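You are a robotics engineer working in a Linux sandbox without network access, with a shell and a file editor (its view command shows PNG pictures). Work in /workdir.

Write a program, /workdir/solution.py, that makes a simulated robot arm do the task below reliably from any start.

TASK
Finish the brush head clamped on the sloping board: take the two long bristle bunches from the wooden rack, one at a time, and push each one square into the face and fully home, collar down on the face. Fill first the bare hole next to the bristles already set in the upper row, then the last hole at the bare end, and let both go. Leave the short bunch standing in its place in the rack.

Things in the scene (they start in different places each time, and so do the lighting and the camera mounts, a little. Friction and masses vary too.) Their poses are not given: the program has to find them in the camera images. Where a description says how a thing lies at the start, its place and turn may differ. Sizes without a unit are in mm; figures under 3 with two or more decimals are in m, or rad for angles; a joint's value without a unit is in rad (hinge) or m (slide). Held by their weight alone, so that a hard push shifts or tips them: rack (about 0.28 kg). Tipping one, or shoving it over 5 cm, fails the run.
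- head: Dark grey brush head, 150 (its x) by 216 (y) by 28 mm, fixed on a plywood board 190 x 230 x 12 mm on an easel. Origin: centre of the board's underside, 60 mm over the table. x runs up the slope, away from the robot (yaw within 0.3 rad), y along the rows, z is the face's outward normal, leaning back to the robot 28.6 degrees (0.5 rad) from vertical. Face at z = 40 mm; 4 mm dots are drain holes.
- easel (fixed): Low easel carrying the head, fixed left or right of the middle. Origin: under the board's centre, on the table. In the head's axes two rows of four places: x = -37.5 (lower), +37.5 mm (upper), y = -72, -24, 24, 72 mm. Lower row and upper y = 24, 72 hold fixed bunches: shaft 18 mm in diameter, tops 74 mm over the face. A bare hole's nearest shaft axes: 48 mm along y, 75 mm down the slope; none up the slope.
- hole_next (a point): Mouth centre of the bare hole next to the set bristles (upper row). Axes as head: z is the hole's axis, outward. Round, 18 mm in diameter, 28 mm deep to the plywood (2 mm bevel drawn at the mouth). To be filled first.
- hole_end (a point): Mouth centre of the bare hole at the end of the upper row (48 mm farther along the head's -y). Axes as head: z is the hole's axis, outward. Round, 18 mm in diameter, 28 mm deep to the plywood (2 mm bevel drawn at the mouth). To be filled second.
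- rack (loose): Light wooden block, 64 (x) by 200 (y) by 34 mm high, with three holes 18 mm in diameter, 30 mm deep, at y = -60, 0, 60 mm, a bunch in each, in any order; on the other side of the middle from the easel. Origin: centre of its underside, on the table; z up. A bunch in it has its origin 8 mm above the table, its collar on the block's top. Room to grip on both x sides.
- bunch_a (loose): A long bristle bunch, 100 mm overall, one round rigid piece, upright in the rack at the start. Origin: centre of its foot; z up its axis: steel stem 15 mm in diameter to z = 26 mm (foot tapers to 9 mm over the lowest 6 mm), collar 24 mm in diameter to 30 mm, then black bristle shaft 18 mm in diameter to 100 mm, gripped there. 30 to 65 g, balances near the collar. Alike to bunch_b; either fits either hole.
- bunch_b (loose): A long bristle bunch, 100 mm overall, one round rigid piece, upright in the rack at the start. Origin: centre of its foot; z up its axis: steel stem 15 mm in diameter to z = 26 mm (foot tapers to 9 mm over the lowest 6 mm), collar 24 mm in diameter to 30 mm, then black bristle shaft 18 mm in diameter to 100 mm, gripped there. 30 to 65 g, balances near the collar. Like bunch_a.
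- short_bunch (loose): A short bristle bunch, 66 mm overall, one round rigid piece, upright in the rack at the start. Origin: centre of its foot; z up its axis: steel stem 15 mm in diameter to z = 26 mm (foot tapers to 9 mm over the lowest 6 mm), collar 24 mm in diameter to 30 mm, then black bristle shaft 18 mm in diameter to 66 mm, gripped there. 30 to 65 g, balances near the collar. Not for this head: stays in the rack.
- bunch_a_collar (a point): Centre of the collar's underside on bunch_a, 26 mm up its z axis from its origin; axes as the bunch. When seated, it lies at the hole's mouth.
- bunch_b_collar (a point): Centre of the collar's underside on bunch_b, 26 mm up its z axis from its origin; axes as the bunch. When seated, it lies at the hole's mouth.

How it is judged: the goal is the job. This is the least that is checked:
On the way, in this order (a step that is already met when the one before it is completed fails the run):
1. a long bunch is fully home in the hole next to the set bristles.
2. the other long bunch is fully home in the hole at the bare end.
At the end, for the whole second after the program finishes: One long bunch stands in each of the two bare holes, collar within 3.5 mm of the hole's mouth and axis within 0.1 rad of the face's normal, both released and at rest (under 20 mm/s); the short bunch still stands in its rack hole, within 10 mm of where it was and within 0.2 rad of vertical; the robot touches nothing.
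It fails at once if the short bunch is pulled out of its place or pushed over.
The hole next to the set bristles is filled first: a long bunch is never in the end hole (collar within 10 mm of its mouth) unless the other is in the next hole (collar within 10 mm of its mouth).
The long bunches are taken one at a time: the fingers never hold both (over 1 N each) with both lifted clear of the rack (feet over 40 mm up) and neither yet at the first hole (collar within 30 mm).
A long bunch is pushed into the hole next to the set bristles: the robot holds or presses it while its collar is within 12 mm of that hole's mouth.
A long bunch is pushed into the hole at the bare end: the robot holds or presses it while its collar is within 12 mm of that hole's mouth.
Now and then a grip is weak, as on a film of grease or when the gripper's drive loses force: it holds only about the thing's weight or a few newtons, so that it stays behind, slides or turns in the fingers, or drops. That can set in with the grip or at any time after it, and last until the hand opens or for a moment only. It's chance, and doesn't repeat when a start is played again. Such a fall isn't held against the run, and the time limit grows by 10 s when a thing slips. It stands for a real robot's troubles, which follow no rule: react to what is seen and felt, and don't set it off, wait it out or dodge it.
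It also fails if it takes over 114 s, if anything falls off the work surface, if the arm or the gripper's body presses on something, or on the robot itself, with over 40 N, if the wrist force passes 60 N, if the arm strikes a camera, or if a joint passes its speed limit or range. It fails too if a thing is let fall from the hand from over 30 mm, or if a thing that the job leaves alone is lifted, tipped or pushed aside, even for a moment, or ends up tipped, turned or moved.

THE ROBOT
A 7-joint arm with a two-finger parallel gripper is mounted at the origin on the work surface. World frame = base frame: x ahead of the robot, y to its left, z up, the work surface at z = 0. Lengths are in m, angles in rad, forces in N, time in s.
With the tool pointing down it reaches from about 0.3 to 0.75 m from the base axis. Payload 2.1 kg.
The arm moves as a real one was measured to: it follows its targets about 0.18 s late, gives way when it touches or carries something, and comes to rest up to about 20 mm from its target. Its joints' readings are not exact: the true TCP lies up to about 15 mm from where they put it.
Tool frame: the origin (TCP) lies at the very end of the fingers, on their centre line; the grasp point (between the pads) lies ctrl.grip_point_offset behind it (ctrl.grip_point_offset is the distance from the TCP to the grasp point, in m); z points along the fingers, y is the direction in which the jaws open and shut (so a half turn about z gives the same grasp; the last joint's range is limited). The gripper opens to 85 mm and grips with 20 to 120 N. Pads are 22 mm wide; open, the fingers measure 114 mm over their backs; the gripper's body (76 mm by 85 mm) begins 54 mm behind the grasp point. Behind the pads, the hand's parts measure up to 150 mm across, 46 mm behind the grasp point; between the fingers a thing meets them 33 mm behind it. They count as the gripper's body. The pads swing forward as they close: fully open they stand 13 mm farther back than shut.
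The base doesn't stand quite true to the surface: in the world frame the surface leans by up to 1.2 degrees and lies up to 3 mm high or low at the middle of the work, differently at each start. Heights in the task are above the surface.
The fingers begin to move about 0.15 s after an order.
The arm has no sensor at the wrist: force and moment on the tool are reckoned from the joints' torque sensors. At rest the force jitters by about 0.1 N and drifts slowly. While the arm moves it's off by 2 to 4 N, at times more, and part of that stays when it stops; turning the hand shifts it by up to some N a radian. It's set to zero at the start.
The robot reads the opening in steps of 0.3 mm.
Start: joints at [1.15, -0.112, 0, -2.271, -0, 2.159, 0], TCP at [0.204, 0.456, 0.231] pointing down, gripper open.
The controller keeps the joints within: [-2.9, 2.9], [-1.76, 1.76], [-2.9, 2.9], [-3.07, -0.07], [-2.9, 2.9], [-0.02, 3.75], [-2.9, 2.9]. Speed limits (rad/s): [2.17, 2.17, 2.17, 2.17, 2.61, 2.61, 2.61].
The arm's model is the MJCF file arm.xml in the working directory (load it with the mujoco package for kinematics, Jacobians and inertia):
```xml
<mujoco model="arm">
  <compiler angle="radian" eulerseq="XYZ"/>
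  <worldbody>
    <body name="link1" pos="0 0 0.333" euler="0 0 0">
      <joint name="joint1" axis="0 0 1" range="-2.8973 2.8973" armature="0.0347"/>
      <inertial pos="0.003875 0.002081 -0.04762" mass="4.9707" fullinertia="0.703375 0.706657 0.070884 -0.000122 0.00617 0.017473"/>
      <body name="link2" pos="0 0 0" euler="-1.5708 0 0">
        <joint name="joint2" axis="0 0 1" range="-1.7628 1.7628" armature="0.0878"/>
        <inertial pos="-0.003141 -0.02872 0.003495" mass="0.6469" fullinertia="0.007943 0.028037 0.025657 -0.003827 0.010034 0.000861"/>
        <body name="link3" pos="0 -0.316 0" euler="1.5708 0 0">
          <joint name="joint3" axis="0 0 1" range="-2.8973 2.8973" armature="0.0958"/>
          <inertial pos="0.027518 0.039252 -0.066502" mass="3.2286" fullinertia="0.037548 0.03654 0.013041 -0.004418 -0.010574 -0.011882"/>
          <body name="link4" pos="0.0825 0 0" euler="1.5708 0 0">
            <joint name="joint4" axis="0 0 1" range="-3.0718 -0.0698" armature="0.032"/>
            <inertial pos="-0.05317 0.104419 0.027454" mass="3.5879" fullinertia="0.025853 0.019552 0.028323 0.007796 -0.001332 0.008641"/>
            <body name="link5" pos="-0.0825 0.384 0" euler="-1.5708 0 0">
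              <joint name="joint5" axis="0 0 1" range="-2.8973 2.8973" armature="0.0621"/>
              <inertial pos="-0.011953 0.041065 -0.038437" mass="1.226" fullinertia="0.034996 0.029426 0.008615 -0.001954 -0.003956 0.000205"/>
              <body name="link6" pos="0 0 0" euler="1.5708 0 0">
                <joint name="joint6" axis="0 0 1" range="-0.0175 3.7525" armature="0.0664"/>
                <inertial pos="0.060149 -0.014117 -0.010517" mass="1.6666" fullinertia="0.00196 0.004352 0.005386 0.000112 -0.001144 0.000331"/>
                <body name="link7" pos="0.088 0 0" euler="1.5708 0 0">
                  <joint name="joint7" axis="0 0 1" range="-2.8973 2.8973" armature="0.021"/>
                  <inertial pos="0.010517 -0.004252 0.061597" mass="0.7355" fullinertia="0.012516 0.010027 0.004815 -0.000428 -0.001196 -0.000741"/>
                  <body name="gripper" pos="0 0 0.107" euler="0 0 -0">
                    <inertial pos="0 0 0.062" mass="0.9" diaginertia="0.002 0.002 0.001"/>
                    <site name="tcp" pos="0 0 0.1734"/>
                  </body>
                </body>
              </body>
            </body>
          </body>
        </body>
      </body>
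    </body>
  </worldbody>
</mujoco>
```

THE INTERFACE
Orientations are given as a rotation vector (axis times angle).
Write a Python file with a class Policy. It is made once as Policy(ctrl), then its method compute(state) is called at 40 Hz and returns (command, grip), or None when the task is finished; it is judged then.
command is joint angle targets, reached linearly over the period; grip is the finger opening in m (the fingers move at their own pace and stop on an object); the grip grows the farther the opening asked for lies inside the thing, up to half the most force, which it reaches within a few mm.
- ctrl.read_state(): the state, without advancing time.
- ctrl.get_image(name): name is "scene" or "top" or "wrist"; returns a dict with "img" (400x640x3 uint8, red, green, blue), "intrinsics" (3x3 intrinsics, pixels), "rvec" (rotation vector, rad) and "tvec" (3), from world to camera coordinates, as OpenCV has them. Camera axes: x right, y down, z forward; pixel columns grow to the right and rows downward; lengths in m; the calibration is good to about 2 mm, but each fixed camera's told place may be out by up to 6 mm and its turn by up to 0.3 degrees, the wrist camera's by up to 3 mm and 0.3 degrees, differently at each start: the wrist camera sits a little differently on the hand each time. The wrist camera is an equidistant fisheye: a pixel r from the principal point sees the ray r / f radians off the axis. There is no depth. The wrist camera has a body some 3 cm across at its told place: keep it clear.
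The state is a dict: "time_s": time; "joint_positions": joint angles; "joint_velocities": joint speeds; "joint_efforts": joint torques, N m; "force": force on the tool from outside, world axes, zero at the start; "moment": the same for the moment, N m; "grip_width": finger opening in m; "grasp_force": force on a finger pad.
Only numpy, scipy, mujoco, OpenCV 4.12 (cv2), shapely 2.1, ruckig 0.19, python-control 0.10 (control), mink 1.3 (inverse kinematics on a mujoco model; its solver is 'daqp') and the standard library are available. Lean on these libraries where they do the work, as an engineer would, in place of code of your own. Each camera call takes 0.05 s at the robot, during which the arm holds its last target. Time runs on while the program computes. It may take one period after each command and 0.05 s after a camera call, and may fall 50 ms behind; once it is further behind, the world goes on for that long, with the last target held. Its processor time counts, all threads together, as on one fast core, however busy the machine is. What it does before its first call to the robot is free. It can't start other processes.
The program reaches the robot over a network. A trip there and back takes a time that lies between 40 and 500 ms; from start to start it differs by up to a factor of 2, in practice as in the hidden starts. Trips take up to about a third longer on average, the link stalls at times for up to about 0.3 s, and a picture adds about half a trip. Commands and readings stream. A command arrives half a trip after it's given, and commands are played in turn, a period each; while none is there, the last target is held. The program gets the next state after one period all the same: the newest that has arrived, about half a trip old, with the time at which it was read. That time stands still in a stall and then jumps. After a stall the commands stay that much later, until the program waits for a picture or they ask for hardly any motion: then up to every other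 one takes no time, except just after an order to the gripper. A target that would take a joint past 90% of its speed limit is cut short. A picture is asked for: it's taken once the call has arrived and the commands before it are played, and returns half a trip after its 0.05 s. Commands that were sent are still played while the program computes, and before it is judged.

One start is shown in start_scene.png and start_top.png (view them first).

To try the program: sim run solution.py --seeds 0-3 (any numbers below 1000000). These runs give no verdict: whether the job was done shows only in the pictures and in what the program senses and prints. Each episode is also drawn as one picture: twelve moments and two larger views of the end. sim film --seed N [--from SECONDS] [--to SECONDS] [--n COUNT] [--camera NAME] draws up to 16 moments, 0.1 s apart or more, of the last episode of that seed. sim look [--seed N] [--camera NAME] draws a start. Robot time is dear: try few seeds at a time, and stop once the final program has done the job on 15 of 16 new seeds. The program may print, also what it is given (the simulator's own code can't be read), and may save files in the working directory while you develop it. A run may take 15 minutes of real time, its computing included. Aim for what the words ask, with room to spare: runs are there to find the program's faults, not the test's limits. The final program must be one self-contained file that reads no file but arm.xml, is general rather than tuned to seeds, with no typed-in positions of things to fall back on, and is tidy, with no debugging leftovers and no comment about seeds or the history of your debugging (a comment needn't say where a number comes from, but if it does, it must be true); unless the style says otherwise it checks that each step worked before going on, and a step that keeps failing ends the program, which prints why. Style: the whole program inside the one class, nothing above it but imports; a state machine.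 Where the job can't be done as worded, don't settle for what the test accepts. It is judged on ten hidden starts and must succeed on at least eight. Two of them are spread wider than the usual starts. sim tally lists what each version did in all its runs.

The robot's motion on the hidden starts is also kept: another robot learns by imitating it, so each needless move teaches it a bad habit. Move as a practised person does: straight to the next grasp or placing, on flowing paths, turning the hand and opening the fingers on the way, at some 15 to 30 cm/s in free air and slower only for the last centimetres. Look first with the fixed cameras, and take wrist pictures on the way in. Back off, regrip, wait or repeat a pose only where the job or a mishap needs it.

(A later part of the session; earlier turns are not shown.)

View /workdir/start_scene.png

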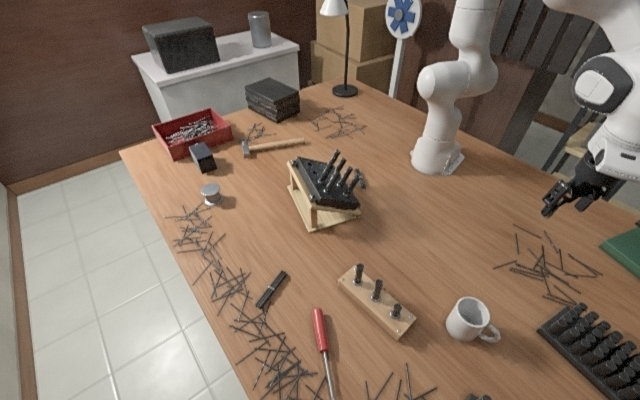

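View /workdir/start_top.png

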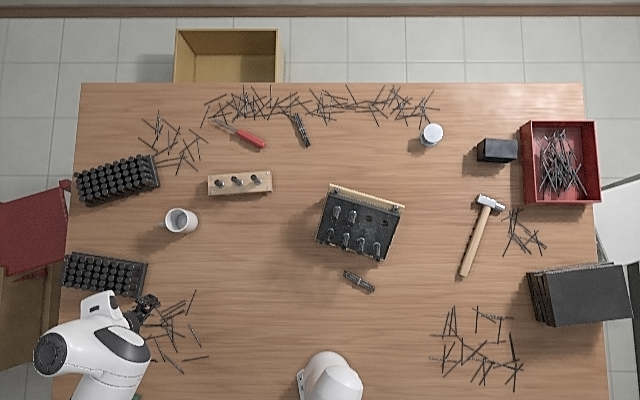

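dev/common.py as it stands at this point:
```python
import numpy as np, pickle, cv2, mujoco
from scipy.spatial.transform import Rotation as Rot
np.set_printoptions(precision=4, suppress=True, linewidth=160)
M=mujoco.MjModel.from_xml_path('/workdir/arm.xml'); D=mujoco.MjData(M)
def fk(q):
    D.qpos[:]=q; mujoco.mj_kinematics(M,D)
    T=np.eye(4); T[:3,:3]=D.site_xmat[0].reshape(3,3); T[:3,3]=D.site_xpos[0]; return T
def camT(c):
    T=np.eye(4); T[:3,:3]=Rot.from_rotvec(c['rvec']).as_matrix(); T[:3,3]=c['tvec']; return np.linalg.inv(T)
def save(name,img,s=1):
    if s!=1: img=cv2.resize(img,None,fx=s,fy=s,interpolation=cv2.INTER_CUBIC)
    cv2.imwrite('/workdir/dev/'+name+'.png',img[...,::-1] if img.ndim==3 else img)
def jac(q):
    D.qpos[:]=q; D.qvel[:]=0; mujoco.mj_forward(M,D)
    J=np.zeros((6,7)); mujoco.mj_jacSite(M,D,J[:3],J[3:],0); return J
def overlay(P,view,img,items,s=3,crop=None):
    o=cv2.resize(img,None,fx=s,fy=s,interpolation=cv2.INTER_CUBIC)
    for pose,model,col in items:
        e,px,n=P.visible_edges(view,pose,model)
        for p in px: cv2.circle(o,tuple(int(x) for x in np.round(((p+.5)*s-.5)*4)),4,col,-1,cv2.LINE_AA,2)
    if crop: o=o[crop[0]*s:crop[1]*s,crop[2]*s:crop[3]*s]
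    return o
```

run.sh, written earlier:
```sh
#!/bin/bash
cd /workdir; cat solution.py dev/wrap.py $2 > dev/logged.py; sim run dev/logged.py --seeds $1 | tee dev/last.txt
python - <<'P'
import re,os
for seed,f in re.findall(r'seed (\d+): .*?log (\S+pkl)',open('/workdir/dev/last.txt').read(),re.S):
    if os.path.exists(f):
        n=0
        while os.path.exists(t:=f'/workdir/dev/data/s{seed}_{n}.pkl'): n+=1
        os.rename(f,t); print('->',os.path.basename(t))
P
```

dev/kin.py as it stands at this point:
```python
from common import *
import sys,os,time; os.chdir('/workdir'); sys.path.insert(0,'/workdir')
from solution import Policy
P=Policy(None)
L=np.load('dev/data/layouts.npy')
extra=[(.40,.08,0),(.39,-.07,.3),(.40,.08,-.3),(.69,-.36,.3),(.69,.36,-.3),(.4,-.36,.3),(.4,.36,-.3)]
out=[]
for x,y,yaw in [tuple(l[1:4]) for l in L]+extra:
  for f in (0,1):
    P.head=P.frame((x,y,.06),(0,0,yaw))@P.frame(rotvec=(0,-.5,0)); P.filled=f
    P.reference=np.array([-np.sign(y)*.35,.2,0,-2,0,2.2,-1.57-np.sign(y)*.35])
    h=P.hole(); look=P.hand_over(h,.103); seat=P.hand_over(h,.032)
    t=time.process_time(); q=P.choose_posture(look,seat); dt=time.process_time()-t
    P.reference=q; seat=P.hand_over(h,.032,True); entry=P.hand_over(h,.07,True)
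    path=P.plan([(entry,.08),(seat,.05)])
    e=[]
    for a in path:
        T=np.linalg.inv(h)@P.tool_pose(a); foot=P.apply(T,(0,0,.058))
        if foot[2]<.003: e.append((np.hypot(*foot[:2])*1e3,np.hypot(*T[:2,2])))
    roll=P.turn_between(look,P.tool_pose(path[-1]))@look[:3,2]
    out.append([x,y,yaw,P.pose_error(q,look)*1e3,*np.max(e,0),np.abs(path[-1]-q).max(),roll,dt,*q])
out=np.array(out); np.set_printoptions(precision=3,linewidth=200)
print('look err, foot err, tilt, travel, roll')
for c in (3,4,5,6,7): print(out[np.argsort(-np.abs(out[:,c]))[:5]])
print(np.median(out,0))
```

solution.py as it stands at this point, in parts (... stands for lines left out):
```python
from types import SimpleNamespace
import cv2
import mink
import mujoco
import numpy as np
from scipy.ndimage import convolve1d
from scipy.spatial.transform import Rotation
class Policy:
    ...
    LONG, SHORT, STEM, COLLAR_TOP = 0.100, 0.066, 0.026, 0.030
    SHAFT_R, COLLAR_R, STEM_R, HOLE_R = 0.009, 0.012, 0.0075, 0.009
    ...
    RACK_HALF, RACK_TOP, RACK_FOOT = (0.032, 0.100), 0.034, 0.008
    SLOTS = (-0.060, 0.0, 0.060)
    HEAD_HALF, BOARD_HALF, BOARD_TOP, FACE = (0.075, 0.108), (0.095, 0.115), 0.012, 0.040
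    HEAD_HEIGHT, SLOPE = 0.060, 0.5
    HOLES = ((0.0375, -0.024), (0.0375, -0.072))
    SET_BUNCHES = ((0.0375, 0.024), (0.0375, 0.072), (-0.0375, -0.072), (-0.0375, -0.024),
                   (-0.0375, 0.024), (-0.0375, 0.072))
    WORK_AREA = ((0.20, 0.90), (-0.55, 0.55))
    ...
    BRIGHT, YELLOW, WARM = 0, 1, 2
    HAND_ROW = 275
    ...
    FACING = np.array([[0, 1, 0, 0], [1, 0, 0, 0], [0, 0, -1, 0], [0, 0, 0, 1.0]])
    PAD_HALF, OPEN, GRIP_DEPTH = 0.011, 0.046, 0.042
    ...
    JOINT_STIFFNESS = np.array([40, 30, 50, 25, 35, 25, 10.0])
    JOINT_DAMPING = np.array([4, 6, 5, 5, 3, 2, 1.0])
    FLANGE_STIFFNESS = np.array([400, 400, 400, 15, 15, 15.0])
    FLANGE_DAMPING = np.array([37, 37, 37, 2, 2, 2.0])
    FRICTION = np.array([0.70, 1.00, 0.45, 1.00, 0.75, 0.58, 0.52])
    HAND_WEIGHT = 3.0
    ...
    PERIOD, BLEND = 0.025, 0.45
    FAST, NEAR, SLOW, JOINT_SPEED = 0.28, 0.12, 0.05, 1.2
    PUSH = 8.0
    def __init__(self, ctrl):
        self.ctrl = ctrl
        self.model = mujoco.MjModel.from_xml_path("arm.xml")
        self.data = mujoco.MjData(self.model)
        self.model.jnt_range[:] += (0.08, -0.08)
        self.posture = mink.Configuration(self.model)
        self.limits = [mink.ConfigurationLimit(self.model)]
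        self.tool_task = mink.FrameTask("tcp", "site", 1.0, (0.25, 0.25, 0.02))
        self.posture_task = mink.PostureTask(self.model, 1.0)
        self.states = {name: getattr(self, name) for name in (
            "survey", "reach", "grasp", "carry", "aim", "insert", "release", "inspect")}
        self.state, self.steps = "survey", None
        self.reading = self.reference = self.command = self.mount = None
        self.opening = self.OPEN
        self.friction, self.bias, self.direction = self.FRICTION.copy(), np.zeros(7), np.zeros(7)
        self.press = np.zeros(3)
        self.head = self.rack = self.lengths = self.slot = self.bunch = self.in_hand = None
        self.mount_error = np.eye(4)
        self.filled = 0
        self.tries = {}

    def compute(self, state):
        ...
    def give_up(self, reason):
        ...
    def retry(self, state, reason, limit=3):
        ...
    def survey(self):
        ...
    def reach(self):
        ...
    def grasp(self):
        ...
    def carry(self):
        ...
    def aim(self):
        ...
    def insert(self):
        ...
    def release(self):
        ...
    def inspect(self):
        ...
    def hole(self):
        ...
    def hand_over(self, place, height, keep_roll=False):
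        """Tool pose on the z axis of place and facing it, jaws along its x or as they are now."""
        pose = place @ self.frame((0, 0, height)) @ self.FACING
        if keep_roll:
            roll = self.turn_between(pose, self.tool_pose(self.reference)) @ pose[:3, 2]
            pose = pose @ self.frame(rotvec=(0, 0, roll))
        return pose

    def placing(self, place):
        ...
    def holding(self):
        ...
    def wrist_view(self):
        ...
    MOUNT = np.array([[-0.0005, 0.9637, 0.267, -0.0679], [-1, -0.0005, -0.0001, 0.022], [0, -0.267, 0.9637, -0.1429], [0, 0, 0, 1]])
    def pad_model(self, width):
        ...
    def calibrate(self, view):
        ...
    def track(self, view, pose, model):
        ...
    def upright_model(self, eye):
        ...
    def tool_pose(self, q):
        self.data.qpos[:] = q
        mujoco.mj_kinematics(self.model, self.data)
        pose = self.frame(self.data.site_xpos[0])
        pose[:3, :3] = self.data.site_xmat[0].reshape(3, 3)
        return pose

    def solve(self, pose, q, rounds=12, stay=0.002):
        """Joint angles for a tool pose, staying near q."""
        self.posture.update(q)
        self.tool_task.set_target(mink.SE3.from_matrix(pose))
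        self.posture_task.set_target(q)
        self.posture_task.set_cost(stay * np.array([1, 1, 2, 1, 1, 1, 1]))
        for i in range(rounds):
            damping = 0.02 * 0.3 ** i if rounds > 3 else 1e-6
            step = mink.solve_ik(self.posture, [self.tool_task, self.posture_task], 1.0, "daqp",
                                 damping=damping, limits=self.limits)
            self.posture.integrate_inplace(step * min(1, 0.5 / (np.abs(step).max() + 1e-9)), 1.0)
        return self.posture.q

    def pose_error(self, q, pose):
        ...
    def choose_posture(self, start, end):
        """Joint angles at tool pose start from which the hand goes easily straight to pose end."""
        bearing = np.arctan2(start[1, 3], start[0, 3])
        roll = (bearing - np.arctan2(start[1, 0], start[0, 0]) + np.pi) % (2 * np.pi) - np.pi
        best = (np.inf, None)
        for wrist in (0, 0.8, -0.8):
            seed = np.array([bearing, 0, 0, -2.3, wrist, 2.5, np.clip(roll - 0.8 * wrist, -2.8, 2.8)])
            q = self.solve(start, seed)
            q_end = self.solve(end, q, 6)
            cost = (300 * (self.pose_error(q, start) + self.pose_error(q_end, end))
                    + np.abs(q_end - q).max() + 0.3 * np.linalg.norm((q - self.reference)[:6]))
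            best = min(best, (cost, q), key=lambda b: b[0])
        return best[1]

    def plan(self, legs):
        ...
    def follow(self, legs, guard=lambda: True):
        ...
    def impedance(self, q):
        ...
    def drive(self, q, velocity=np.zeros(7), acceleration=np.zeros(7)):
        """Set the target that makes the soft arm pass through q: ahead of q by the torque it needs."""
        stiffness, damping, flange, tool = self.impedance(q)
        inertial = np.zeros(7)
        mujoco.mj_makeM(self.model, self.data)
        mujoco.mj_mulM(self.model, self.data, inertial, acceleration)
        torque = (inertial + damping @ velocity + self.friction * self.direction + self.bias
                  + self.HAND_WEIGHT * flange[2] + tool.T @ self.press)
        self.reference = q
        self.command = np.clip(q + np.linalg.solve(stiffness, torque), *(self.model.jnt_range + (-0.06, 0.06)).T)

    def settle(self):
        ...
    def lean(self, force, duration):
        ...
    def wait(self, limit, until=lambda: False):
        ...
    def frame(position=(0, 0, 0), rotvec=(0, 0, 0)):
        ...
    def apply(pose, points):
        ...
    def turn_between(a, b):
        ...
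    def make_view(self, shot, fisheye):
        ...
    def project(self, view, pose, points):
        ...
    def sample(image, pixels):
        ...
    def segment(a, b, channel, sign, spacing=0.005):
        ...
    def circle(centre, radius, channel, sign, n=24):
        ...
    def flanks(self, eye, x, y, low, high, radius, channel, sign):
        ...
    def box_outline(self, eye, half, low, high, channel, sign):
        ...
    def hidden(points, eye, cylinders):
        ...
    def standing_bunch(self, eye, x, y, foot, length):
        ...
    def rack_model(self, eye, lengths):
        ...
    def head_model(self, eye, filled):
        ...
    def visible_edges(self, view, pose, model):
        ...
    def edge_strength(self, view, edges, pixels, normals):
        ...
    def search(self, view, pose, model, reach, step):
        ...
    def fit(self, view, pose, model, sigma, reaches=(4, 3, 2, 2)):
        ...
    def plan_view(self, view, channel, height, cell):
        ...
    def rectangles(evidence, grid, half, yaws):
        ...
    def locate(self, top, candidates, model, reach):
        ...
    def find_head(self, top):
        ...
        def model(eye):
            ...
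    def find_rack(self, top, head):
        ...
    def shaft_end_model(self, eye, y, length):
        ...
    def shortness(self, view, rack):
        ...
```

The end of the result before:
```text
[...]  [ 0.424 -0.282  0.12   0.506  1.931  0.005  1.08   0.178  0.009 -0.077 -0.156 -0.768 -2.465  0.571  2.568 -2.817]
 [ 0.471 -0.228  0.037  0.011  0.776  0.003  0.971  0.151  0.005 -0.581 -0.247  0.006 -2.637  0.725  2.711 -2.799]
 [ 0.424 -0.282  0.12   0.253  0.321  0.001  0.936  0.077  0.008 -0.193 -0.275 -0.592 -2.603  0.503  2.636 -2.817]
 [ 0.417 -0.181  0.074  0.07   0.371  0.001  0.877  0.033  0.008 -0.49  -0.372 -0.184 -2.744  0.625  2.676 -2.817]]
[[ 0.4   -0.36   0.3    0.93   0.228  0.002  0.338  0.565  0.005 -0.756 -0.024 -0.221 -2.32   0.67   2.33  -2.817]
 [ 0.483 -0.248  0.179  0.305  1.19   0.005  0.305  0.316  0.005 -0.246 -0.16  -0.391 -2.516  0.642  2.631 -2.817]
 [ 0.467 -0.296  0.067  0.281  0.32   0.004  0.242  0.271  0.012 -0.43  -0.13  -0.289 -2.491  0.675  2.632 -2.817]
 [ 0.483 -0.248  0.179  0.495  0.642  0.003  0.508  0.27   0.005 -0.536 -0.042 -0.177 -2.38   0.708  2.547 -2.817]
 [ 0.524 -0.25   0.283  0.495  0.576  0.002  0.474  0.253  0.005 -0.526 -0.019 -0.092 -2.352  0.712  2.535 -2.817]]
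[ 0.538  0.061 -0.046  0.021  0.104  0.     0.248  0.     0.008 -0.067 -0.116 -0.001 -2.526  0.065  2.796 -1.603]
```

```bash
cd /workdir; python - <<'E'
s=open('solution.py').read()
def rep(a,b):
    global s
    assert a in s,a
    s=s.replace(a,b)
rep('''        self.model = mujoco.MjModel.from_xml_path("arm.xml")
''','''        spec = mujoco.MjSpec.from_file("arm.xml")
        spec.body("gripper").add_site(name="foot", pos=spec.site("tcp").pos + (0, 0, self.LONG - self.GRIP_DEPTH))
        self.model = spec.compile()
''')
rep('(0.08, -0.08)','(0.07, -0.07)')
rep('''mink.FrameTask("tcp", "site", 1.0, (0.25, 0.25, 0.02))''','''mink.FrameTask("foot", "site", 1.0, (0.05, 0.05, 0.01))''')
rep('mink.SE3.from_matrix(pose))','mink.SE3.from_matrix(pose @ self.frame((0, 0, self.LONG - self.GRIP_DEPTH))))')
rep("stay=0.002","stay=0.001")
rep("0.02 * 0.3 ** i","0.003 * 0.3 ** i")
rep('''        pose = place @ self.frame((0, 0, height)) @ self.FACING
''','''        pose = place @ self.frame((0, 0, height)) @ self.FACING
        if pose[1, 0] * (self.head[1, 3] - self.rack[1, 3]) < 0:
            pose = pose @ self.frame(rotvec=(0, 0, np.pi))
''')
rep("cost = (300 * (self.pose_error(q, start) + self.pose_error(q_end, end))","cost = (20 * self.pose_error(q, start) + 100 * self.pose_error(q_end, end)")
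rep("0.3 * np.linalg.norm((q - self.reference)[:6])","0.5 * np.linalg.norm((q - self.reference)[:6])")
rep("self.model.jnt_range + (-0.06, 0.06)","self.model.jnt_range + (-0.05, 0.05)")
open('solution.py','w').write(s)
E
cd dev; sed -i 's/; P.filled=f/; P.filled=f; P.rack=P.frame((.5,-y,0))/; s/-1.57-np.sign(y)\*.35/-1.57*np.sign(y)/; s/seat=P.hand_over(h,.032,True); entry=P.hand_over(h,.07,True)/seat=P.hand_over(h,.032,True); entry=P.hand_over(h,.07,True)/' kin.py; OMP_NUM_THREADS=1 python kin.py
```

```text
look err, foot err, tilt, travel, roll
[[ 0.4    0.08   0.    34.269  0.813  0.013  0.435 -0.055  0.005 -0.713 -1.003  0.975 -3.002  1.239  2.411 -2.411]
 [ 0.4    0.08  -0.3    9.209  0.492  0.039  0.345  0.001  0.005 -0.772 -1.693  1.185 -3.002  1.332  1.83  -1.911]
 [ 0.4    0.08   0.     4.716  0.115  0.     0.347  0.001  0.005 -0.655 -1.362  1.086 -3.002  1.332  2.113 -2.191]
 [ 0.4    0.08  -0.3    2.561  0.252  0.     0.371 -0.009  0.005  0.746 -0.862 -0.51  -3.002 -1.044  2.351 -0.236]
 [ 0.43   0.127 -0.235  1.512  0.346  0.001  0.374 -0.008  0.008  0.465 -0.731 -0.296 -3.002 -0.853  2.599 -0.465]]
[[ 0.4    0.08   0.    34.269  0.813  0.013  0.435 -0.055  0.005 -0.713 -1.003  0.975 -3.002  1.239  2.411 -2.411]
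 [ 0.441  0.045  0.271  0.515  0.569  0.001  0.367  0.004  0.008  0.058 -0.611 -0.037 -3.002  0.353  2.858 -2.132]
 [ 0.4    0.08  -0.3    9.209  0.492  0.039  0.345  0.001  0.005 -0.772 -1.693  1.185 -3.002  1.332  1.83  -1.911]
 [ 0.478 -0.125 -0.27   0.367  0.488  0.002  0.353  0.007  0.005 -0.162 -0.433 -0.327 -2.876 -0.163  2.951  1.505]
 [ 0.476  0.166 -0.011  0.376  0.486  0.001  0.383 -0.007  0.008 -0.066 -0.488  0.375 -2.909  0.107  2.928 -1.355]]
[[ 0.4    0.08  -0.3    9.209  0.492  0.039  0.345  0.001  0.005 -0.772 -1.693  1.185 -3.002  1.332  1.83  -1.911]
 [ 0.4    0.08   0.    34.269  0.813  0.013  0.435 -0.055  0.005 -0.713 -1.003  0.975 -3.002  1.239  2.411 -2.411]
 [ 0.47   0.197  0.265  0.353  0.434  0.002  0.31  -0.006  0.008  0.131 -0.401  0.293 -2.854  0.2    2.96  -1.598]
 [ 0.478 -0.125 -0.27   0.367  0.488  0.002  0.353  0.007  0.005 -0.162 -0.433 -0.327 -2.876 -0.163  2.951  1.505]
 [ 0.476  0.166 -0.011  0.376  0.486  0.001  0.383 -0.007  0.008 -0.066 -0.488  0.375 -2.909  0.107  2.928 -1.355]]
[[ 0.413  0.193  0.074  1.119  0.114  0.     0.436 -0.002  0.009 -0.138 -0.77   0.713 -3.002  0.75   2.751 -1.765]
 [ 0.4    0.08   0.    34.269  0.813  0.013  0.435 -0.055  0.005 -0.713 -1.003  0.975 -3.002  1.239  2.411 -2.411]
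 [ 0.423  0.195 -0.137  0.378  0.346  0.001  0.426 -0.01   0.008  0.129 -0.581  0.452 -2.916 -0.192  2.768 -0.715]
 [ 0.431  0.2   -0.022  0.39   0.414  0.001  0.423 -0.009  0.005  0.106 -0.559  0.446 -2.924 -0.087  2.839 -0.938]
 [ 0.441  0.045  0.271  0.091  0.308  0.001  0.419  0.     0.008 -0.152 -0.539  0.078 -2.924  0.643  2.798 -2.482]]
[[ 0.4    0.08   0.    34.269  0.813  0.013  0.435 -0.055  0.005 -0.713 -1.003  0.975 -3.002  1.239  2.411 -2.411]
 [ 0.424 -0.282  0.12   0.354  0.07   0.     0.183  0.013  0.008 -0.759 -0.108 -0.092 -2.449  0.713  2.512  0.062]
 [ 0.437  0.285 -0.311  0.335  0.091  0.     0.235 -0.013  0.01   0.562 -0.254  0.189 -2.595 -0.665  2.491 -0.014]
 [ 0.528 -0.223  0.28   0.387  0.065  0.     0.186  0.013  0.005 -0.511 -0.053 -0.054 -2.398  0.716  2.572  0.171]
 [ 0.432 -0.328 -0.1    0.415  0.07   0.     0.196  0.013  0.005 -0.798 -0.081 -0.072 -2.439  0.712  2.618  0.234]]
[ 0.538  0.061 -0.046  0.116  0.082  0.     0.232 -0.     0.008 -0.071 -0.115 -0.008 -2.526  0.085  2.799 -0.161]
```

```bash
cd /workdir; dev/run.sh 0
```

```text
seed 0: ran (29.55 s, 0.07 s of it while the program computed)
  peaks (forces smoothed over 0.04 s; joint_speed as a share of its limit): {'wrist_N': 9.49, 'joint_speed': 0.44}
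  printed:
    log /workdir/dev/data/run_216366316.pkl
    gap [7.22333643e-04 4.29345793e-04 1.30479413e-05] [-0.41111951 -6.68559408  8.77493572]
    gap [ 0.00084378 -0.00015755  0.00047418] [ 0.99757543 -7.48935727  9.07489879]
    reach@0.0 grasp@3.7 carry@6.2 insert@9.5 release@12.2 reach@13.1 grasp@16.3 carry@18.8 insert@22.6 release@25.4 inspect@26.4
seed 0 drawn, picture: /workdir/pics/film_4_0.png
1 run
-> s0_0.pkl
```

View /workdir/pics/film_4_0.png

```bash
cd /workdir/dev; cat > show.py <<'E'
from common import *
import sys
import matplotlib; matplotlib.use('Agg'); import matplotlib.pyplot as plt
d=pickle.load(open(f'data/{sys.argv[1]}.pkl','rb')); log=d['log']
g=lambda k:np.array([l[0][k] for l in log])
t=g('time_s'); q=g('joint_positions'); ref=np.array([l[3] for l in log])
P=np.array([fk(x)[:3,3] for x in q]); C=np.array([fk(x)[:3,3] for x in ref])
# cross-track error
E=[]
for i in range(len(t)):
    w=C[max(0,i-36):i+1]
    if len(w)>1:
        w=np.array([np.interp(np.arange(0,len(w)-.99,.05),np.arange(len(w)),w[:,j]) for j in range(3)]).T
    E.append(P[i]-w[np.linalg.norm(w-P[i],axis=1).argmin()])
f,a=plt.subplots(5,1,figsize=(18,13),sharex=True)
a[0].plot(t,np.array(E)*1e3); a[0].set_ylim(-8,8); a[0].set_ylabel('cross-track mm')
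a[1].plot(t,g('force')); a[2].plot(t,g('grip_width')*1e3); a[2].plot(t,g('grasp_force'))
v=g('joint_velocities'); a[3].plot(t,[np.linalg.norm(jac(x)[:3]@w) for x,w in zip(q,v)]); a[3].plot(t,P[:,2]); a[4].plot(t,q)
last=None
for l in log:
    if l[4]!=last:
        last=l[4]; a[0].text(l[0]['time_s'],7,last)
        for x in a: x.axvline(l[0]['time_s'],c='k',lw=.5)
for x in a: x.grid()
plt.tight_layout(); plt.savefig('m.png',dpi=80)
for s in d['settles']:
    qq=s['st']['joint_positions']; print(s['state'],(fk(qq)[:3,3]-fk(s['ref'])[:3,3])*1e3,(qq-s['ref'])*1e3,s['dir'],np.abs(s['st']['joint_velocities']).max().round(3))
print([(e[0],e[1],round(e[2],2)) for e in d['ev']])
ims=[p['shot']['img'][20:330,200:500] for p in d['pics'] if p['name']=='wrist']
while len(ims)%4: ims.append(ims[0]*0)
save('n',np.vstack([np.hstack(ims[i:i+4]) for i in range(0,len(ims),4)]),1.6)
E
python show.py s0_0
```

View /workdir/dev/m.png

View /workdir/dev/n.png

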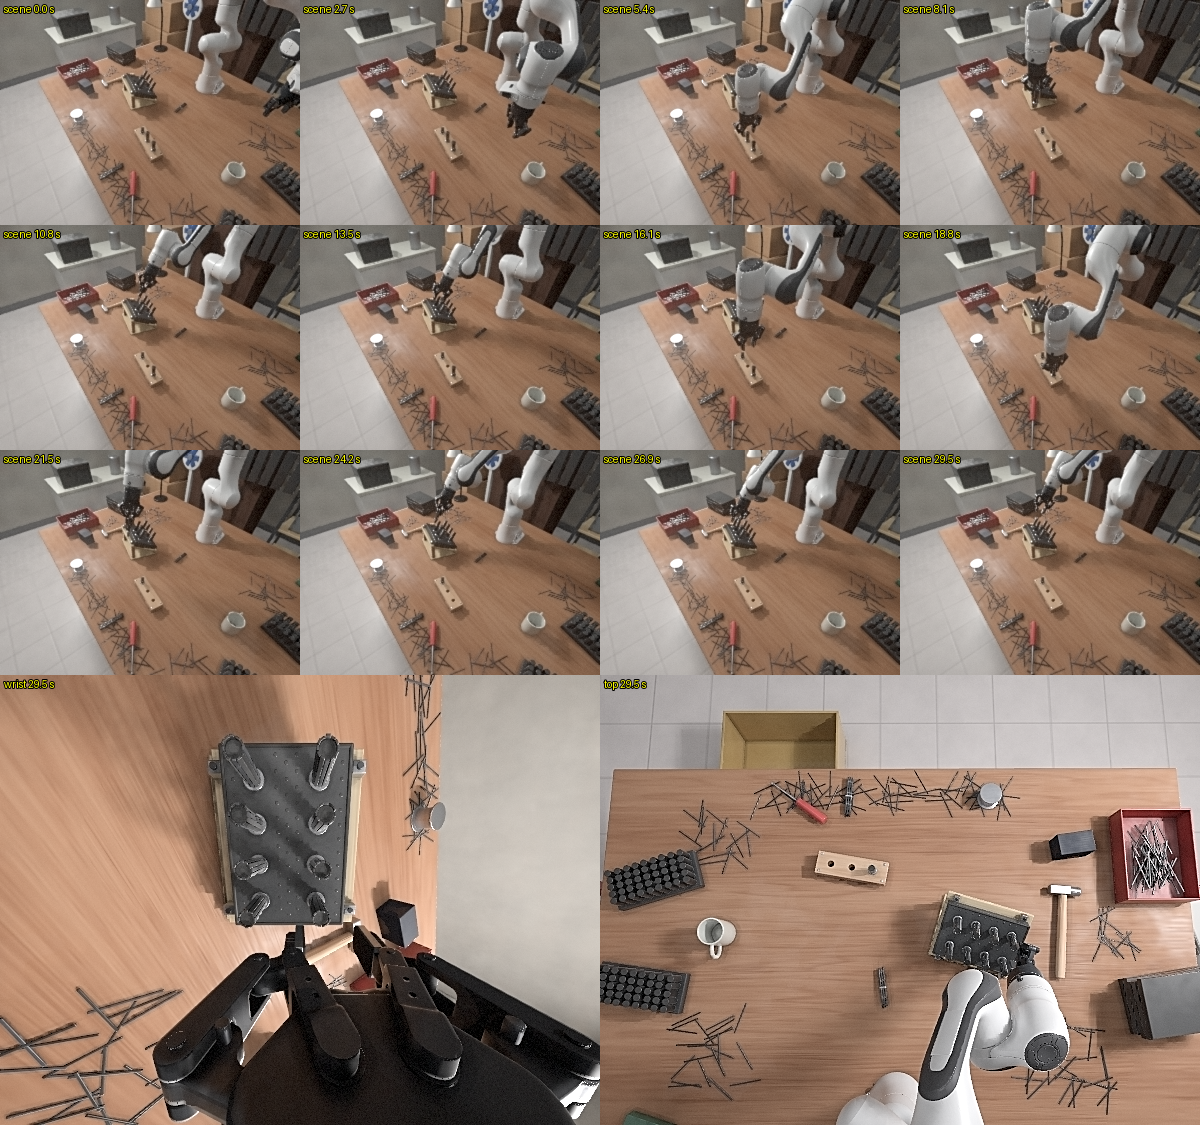

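```text
grasp [ 0.5873  0.3849 -0.397 ] [ 0.0338  0.8961  1.7216 -0.1414 -4.9413  3.2864  3.6809] [-1.  1.  1. -1.  1.  1. -1.] 0.005
grasp [-0.1563 -0.0061  0.5884] [ 3.7512 -1.3726 -3.6516 -0.8963  0.6457 -0.3985 -0.1734] [-1.  1.  1. -1.  1.  1. -1.] 0.01
insert [-1.1885 -0.3307 -1.0648] [-8.0787  0.8304  7.3074 -2.7046  0.7127  1.5168 -2.6308] [ 1.  1. -1. -1.  1.  1. -1.] 0.003
grasp [1.0548 0.0218 0.2748] [ 8.7717  2.855  -9.3567  4.4109  0.6179 -1.4985  2.6132] [ 1.  1.  1. -1.  1.  1. -1.] 0.004
grasp [-0.0539 -0.1002  0.2212] [ 0.2932 -0.7186 -0.4316 -0.6866  0.1896  0.2057 -0.1841] [-1.  1.  1. -1.  1.  1. -1.] 0.012
insert [-1.339   0.232   0.0544] [-9.0406 -4.5217  9.5449 -4.1158  1.5236  0.5447 -2.7969] [ 1.  1. -1. -1.  1.  1. -1.] 0.003
[(0, 'survey', 0.91), (0, 'survey', 0.67), (2, 'reach', 0.42), (2, 'reach', 0.78), (2, 'reach', 0.35), (3, 'aim', 0.91), (5, 'reach', 0.69), (5, 'reach', 0.33), (6, 'aim', 0.82)]
```

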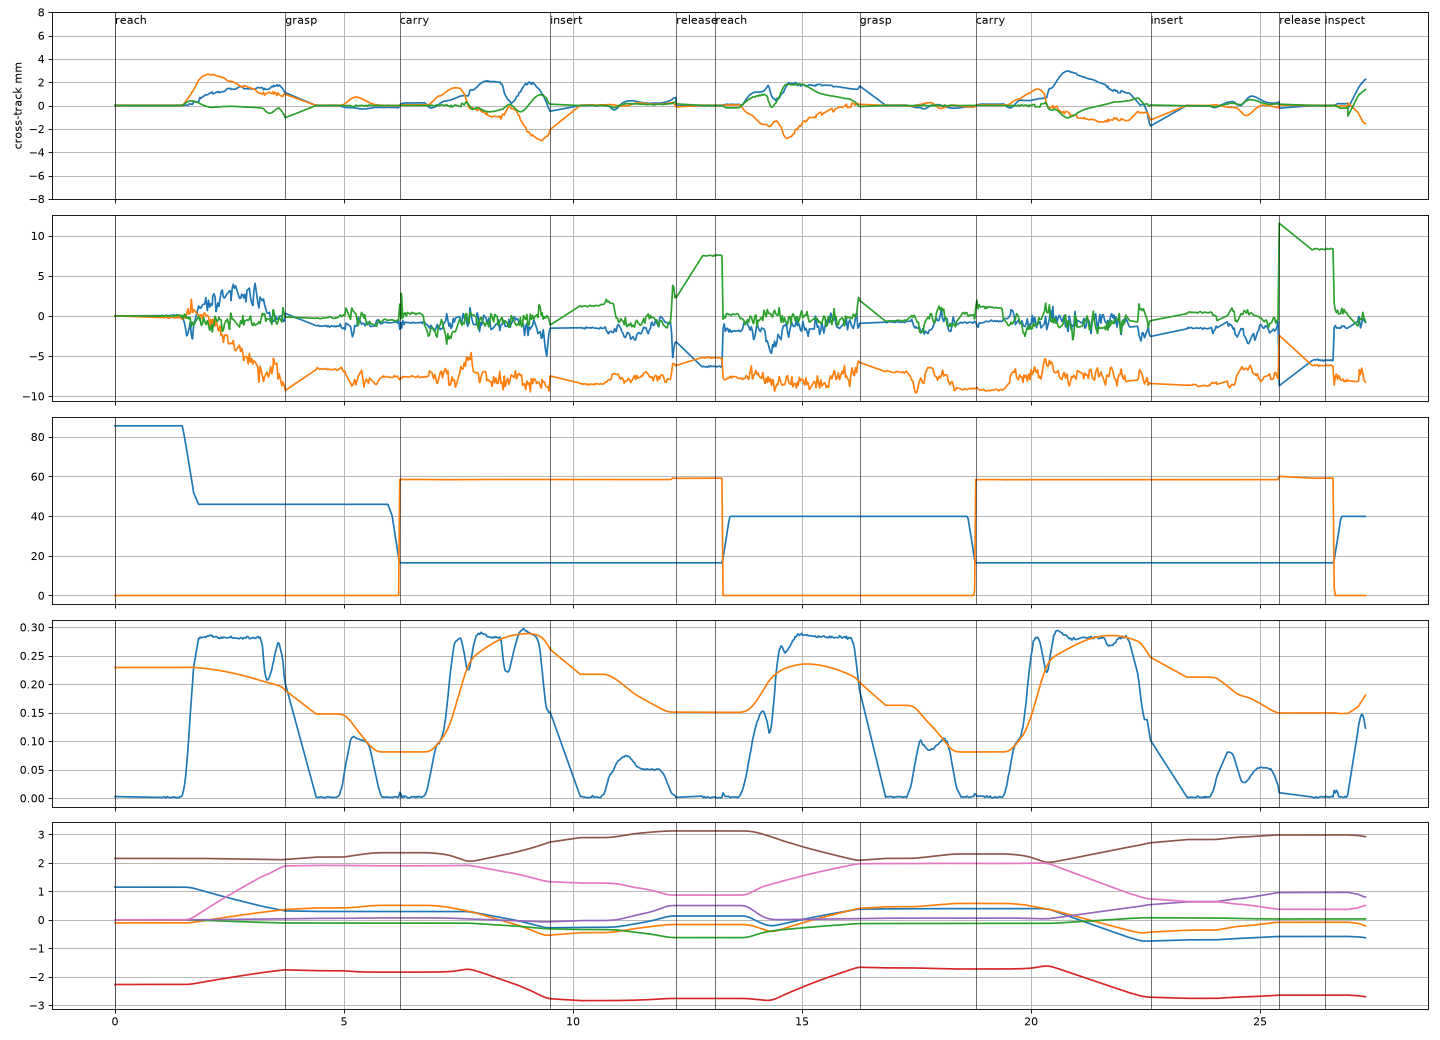

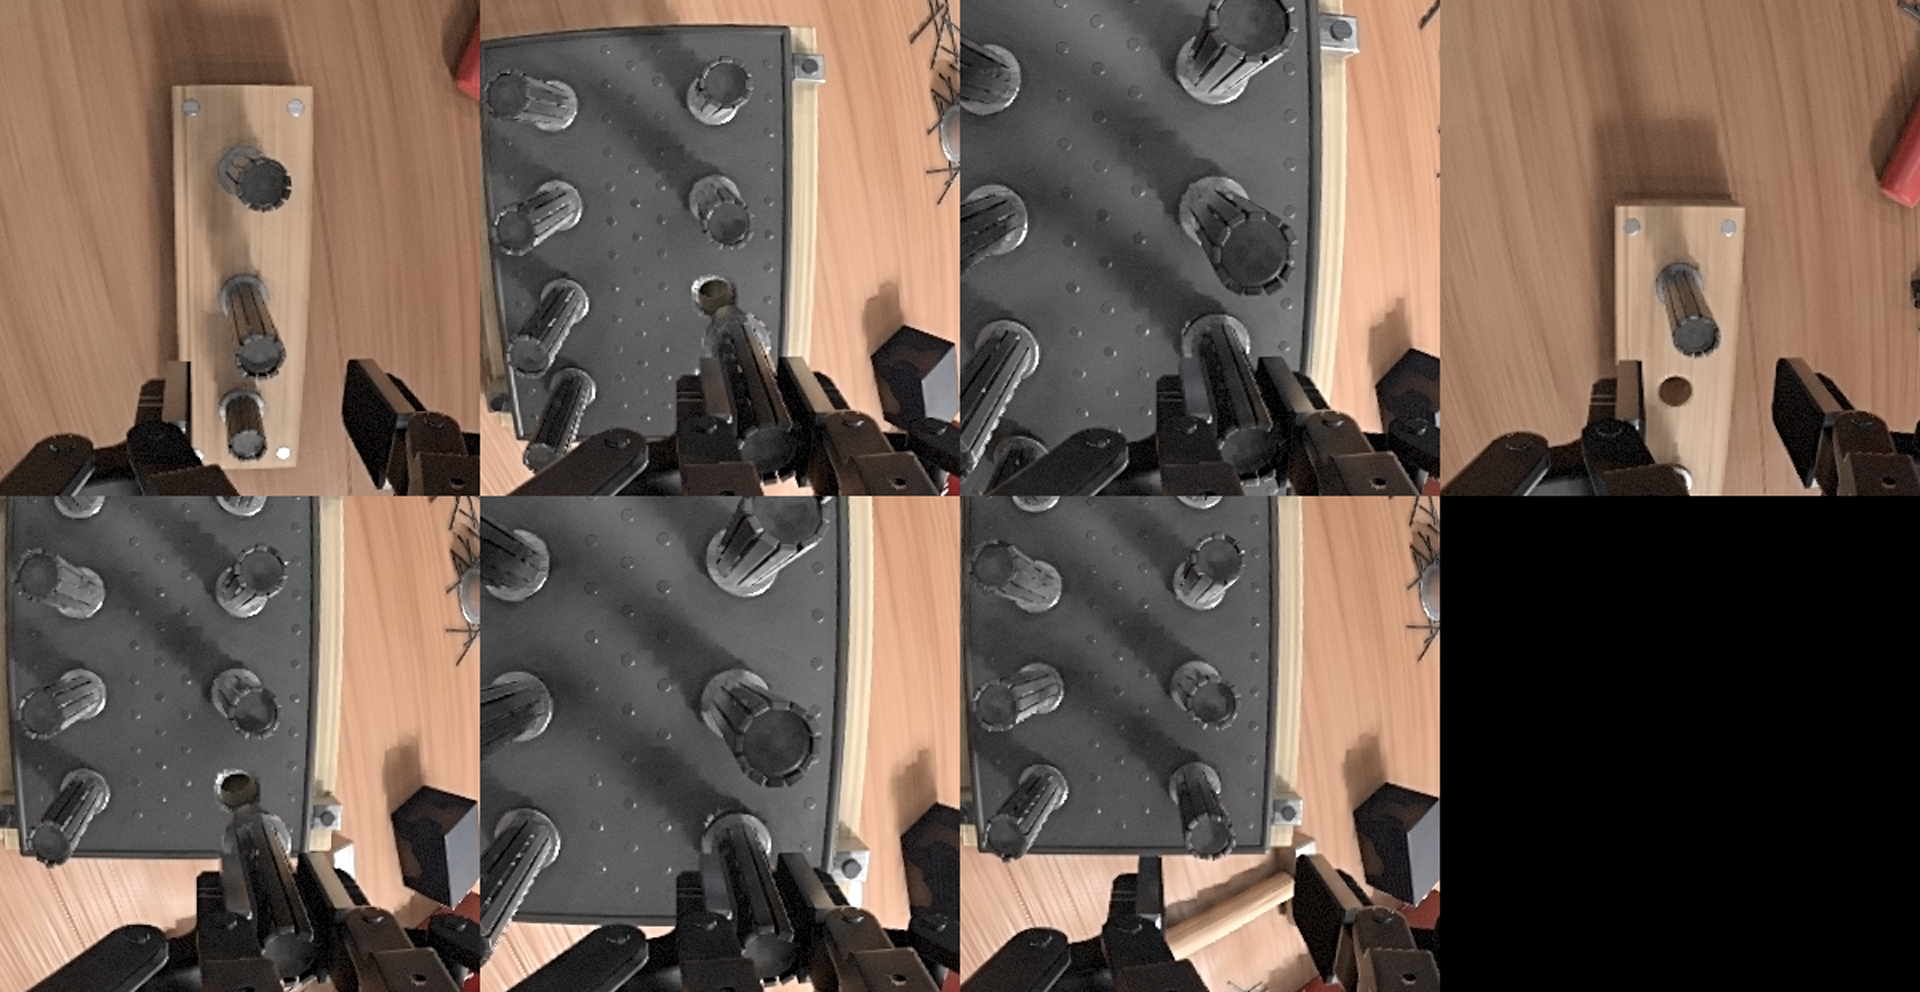

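```bash
cd /workdir; dev/run.sh 1-6
```

```text
seed 1: ran (28.02 s, 0.06 s of it while the program computed)
  peaks (forces smoothed over 0.04 s; joint_speed as a share of its limit): {'wrist_N': 10.97, 'joint_speed': 0.25}
  printed:
    log /workdir/dev/data/run_216443319.pkl
    gap [-0.00121465  0.00044137 -0.0021784 ] [0.01362831 2.18238767 9.68726366]
    gap [-0.00074027 -0.00130808  0.00125931] [-1.10936091  0.43377012 10.66324693]
    reach@0.0 grasp@4.2 carry@6.8 insert@9.6 release@12.2 reach@13.1 grasp@15.7 carry@18.4 insert@21.3 release@24.0 inspect@24.8
seed 2: ran (31.02 s, 0.09 s of it while the program computed)
  peaks (forces smoothed over 0.04 s; joint_speed as a share of its limit): {'wrist_N': 10.42, 'joint_speed': 0.47}
  printed:
    log /workdir/dev/data/run_216443232.pkl
    gap [0.00021063 0.00018401 0.00089072] [-4.13173418 -0.81796471 11.28486634]
    gap [ 0.00049826 -0.00049056  0.00091577] [-3.48741835 -2.59612167  9.72424969]
    reach@0.0 grasp@3.8 carry@6.6 insert@10.0 release@12.9 reach@14.0 grasp@17.0 carry@20.1 insert@23.8 release@26.7 inspect@27.7
seed 3: ran (29.87 s, 0.13 s of it while the program computed)
  peaks (forces smoothed over 0.04 s; joint_speed as a share of its limit): {'wrist_N': 38.72, 'joint_speed': 0.44}
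  printed:
    log /workdir/dev/data/run_216443483.pkl
    gap [-0.00167611 -0.00055583 -0.00196939] [-4.67085813 -2.22103067 13.56604759]
    gap [ 0.00124057 -0.00271185  0.00900393] [-10.3929824   -3.69738344  36.38435062]
    reach@0.0 grasp@4.6 carry@7.2 insert@10.5 release@13.1 reach@13.9 grasp@17.1 carry@19.8 insert@23.4 release@26.1 inspect@26.9
seed 4: ran (30.52 s, 0.18 s of it while the program computed)
  peaks (forces smoothed over 0.04 s; joint_speed as a share of its limit): {'wrist_N': 10.0, 'joint_speed': 0.37}
  printed:
    log /workdir/dev/data/run_216443047.pkl
    gap [ 0.00022279 -0.00093422  0.00150101] [ 2.26366279  5.34335754 10.31167535]
    gap [ 0.0002618  -0.00083368  0.00041755] [2.43415153 5.3619204  7.5122948 ]
    reach@0.0 grasp@4.3 carry@7.4 insert@10.3 release@13.2 reach@14.3 grasp@17.0 carry@19.8 insert@23.1 release@25.9 inspect@27.2
seed 5: ran (29.17 s, 0.17 s of it while the program computed)
  peaks (forces smoothed over 0.04 s; joint_speed as a share of its limit): {'wrist_N': 12.5, 'joint_speed': 0.4}
  printed:
    log /workdir/dev/data/run_216491798.pkl
    gap [-0.00070328  0.00060723  0.00133767] [-4.75921959 -3.12010423 12.48863304]
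    gap [-0.00127771 -0.00129695  0.00253005] [-4.06818759 -3.01422343 11.62583718]
    reach@0.0 grasp@4.2 carry@7.3 insert@9.8 release@12.7 reach@13.8 grasp@16.1 carry@19.1 insert@21.8 release@24.7 inspect@25.8
seed 6: ran (29.5 s, 0.24 s of it while the program computed)
  peaks (forces smoothed over 0.04 s; joint_speed as a share of its limit): {'wrist_N': 12.04, 'joint_speed': 0.47}
  printed:
    log /workdir/dev/data/run_216492389.pkl
    gap [0.00056385 0.00012355 0.00024665] [-1.46684694 -4.58853955  9.32589338]
    gap [ 0.00128518 -0.00033414  0.00502658] [-1.83924788 -2.60286777 12.61736686]
    reach@0.0 grasp@3.0 carry@5.5 insert@9.1 release@11.8 reach@12.6 grasp@16.1 carry@18.8 insert@23.0 release@25.7 inspect@26.5
seed 1 drawn, picture: /workdir/pics/film_10_1.png
seed 2 drawn, picture: /workdir/pics/film_10_2.png
seed 3 drawn, picture: /workdir/pics/film_10_3.png
seed 4 drawn, picture: /workdir/pics/film_10_4.png
seed 5 drawn, picture: /workdir/pics/film_10_5.png
seed 6 drawn, picture: /workdir/pics/film_10_6.png
6 run
-> s1_0.pkl
-> s2_0.pkl
-> s3_0.pkl
-> s4_0.pkl
-> s5_0.pkl
-> s6_0.pkl
```

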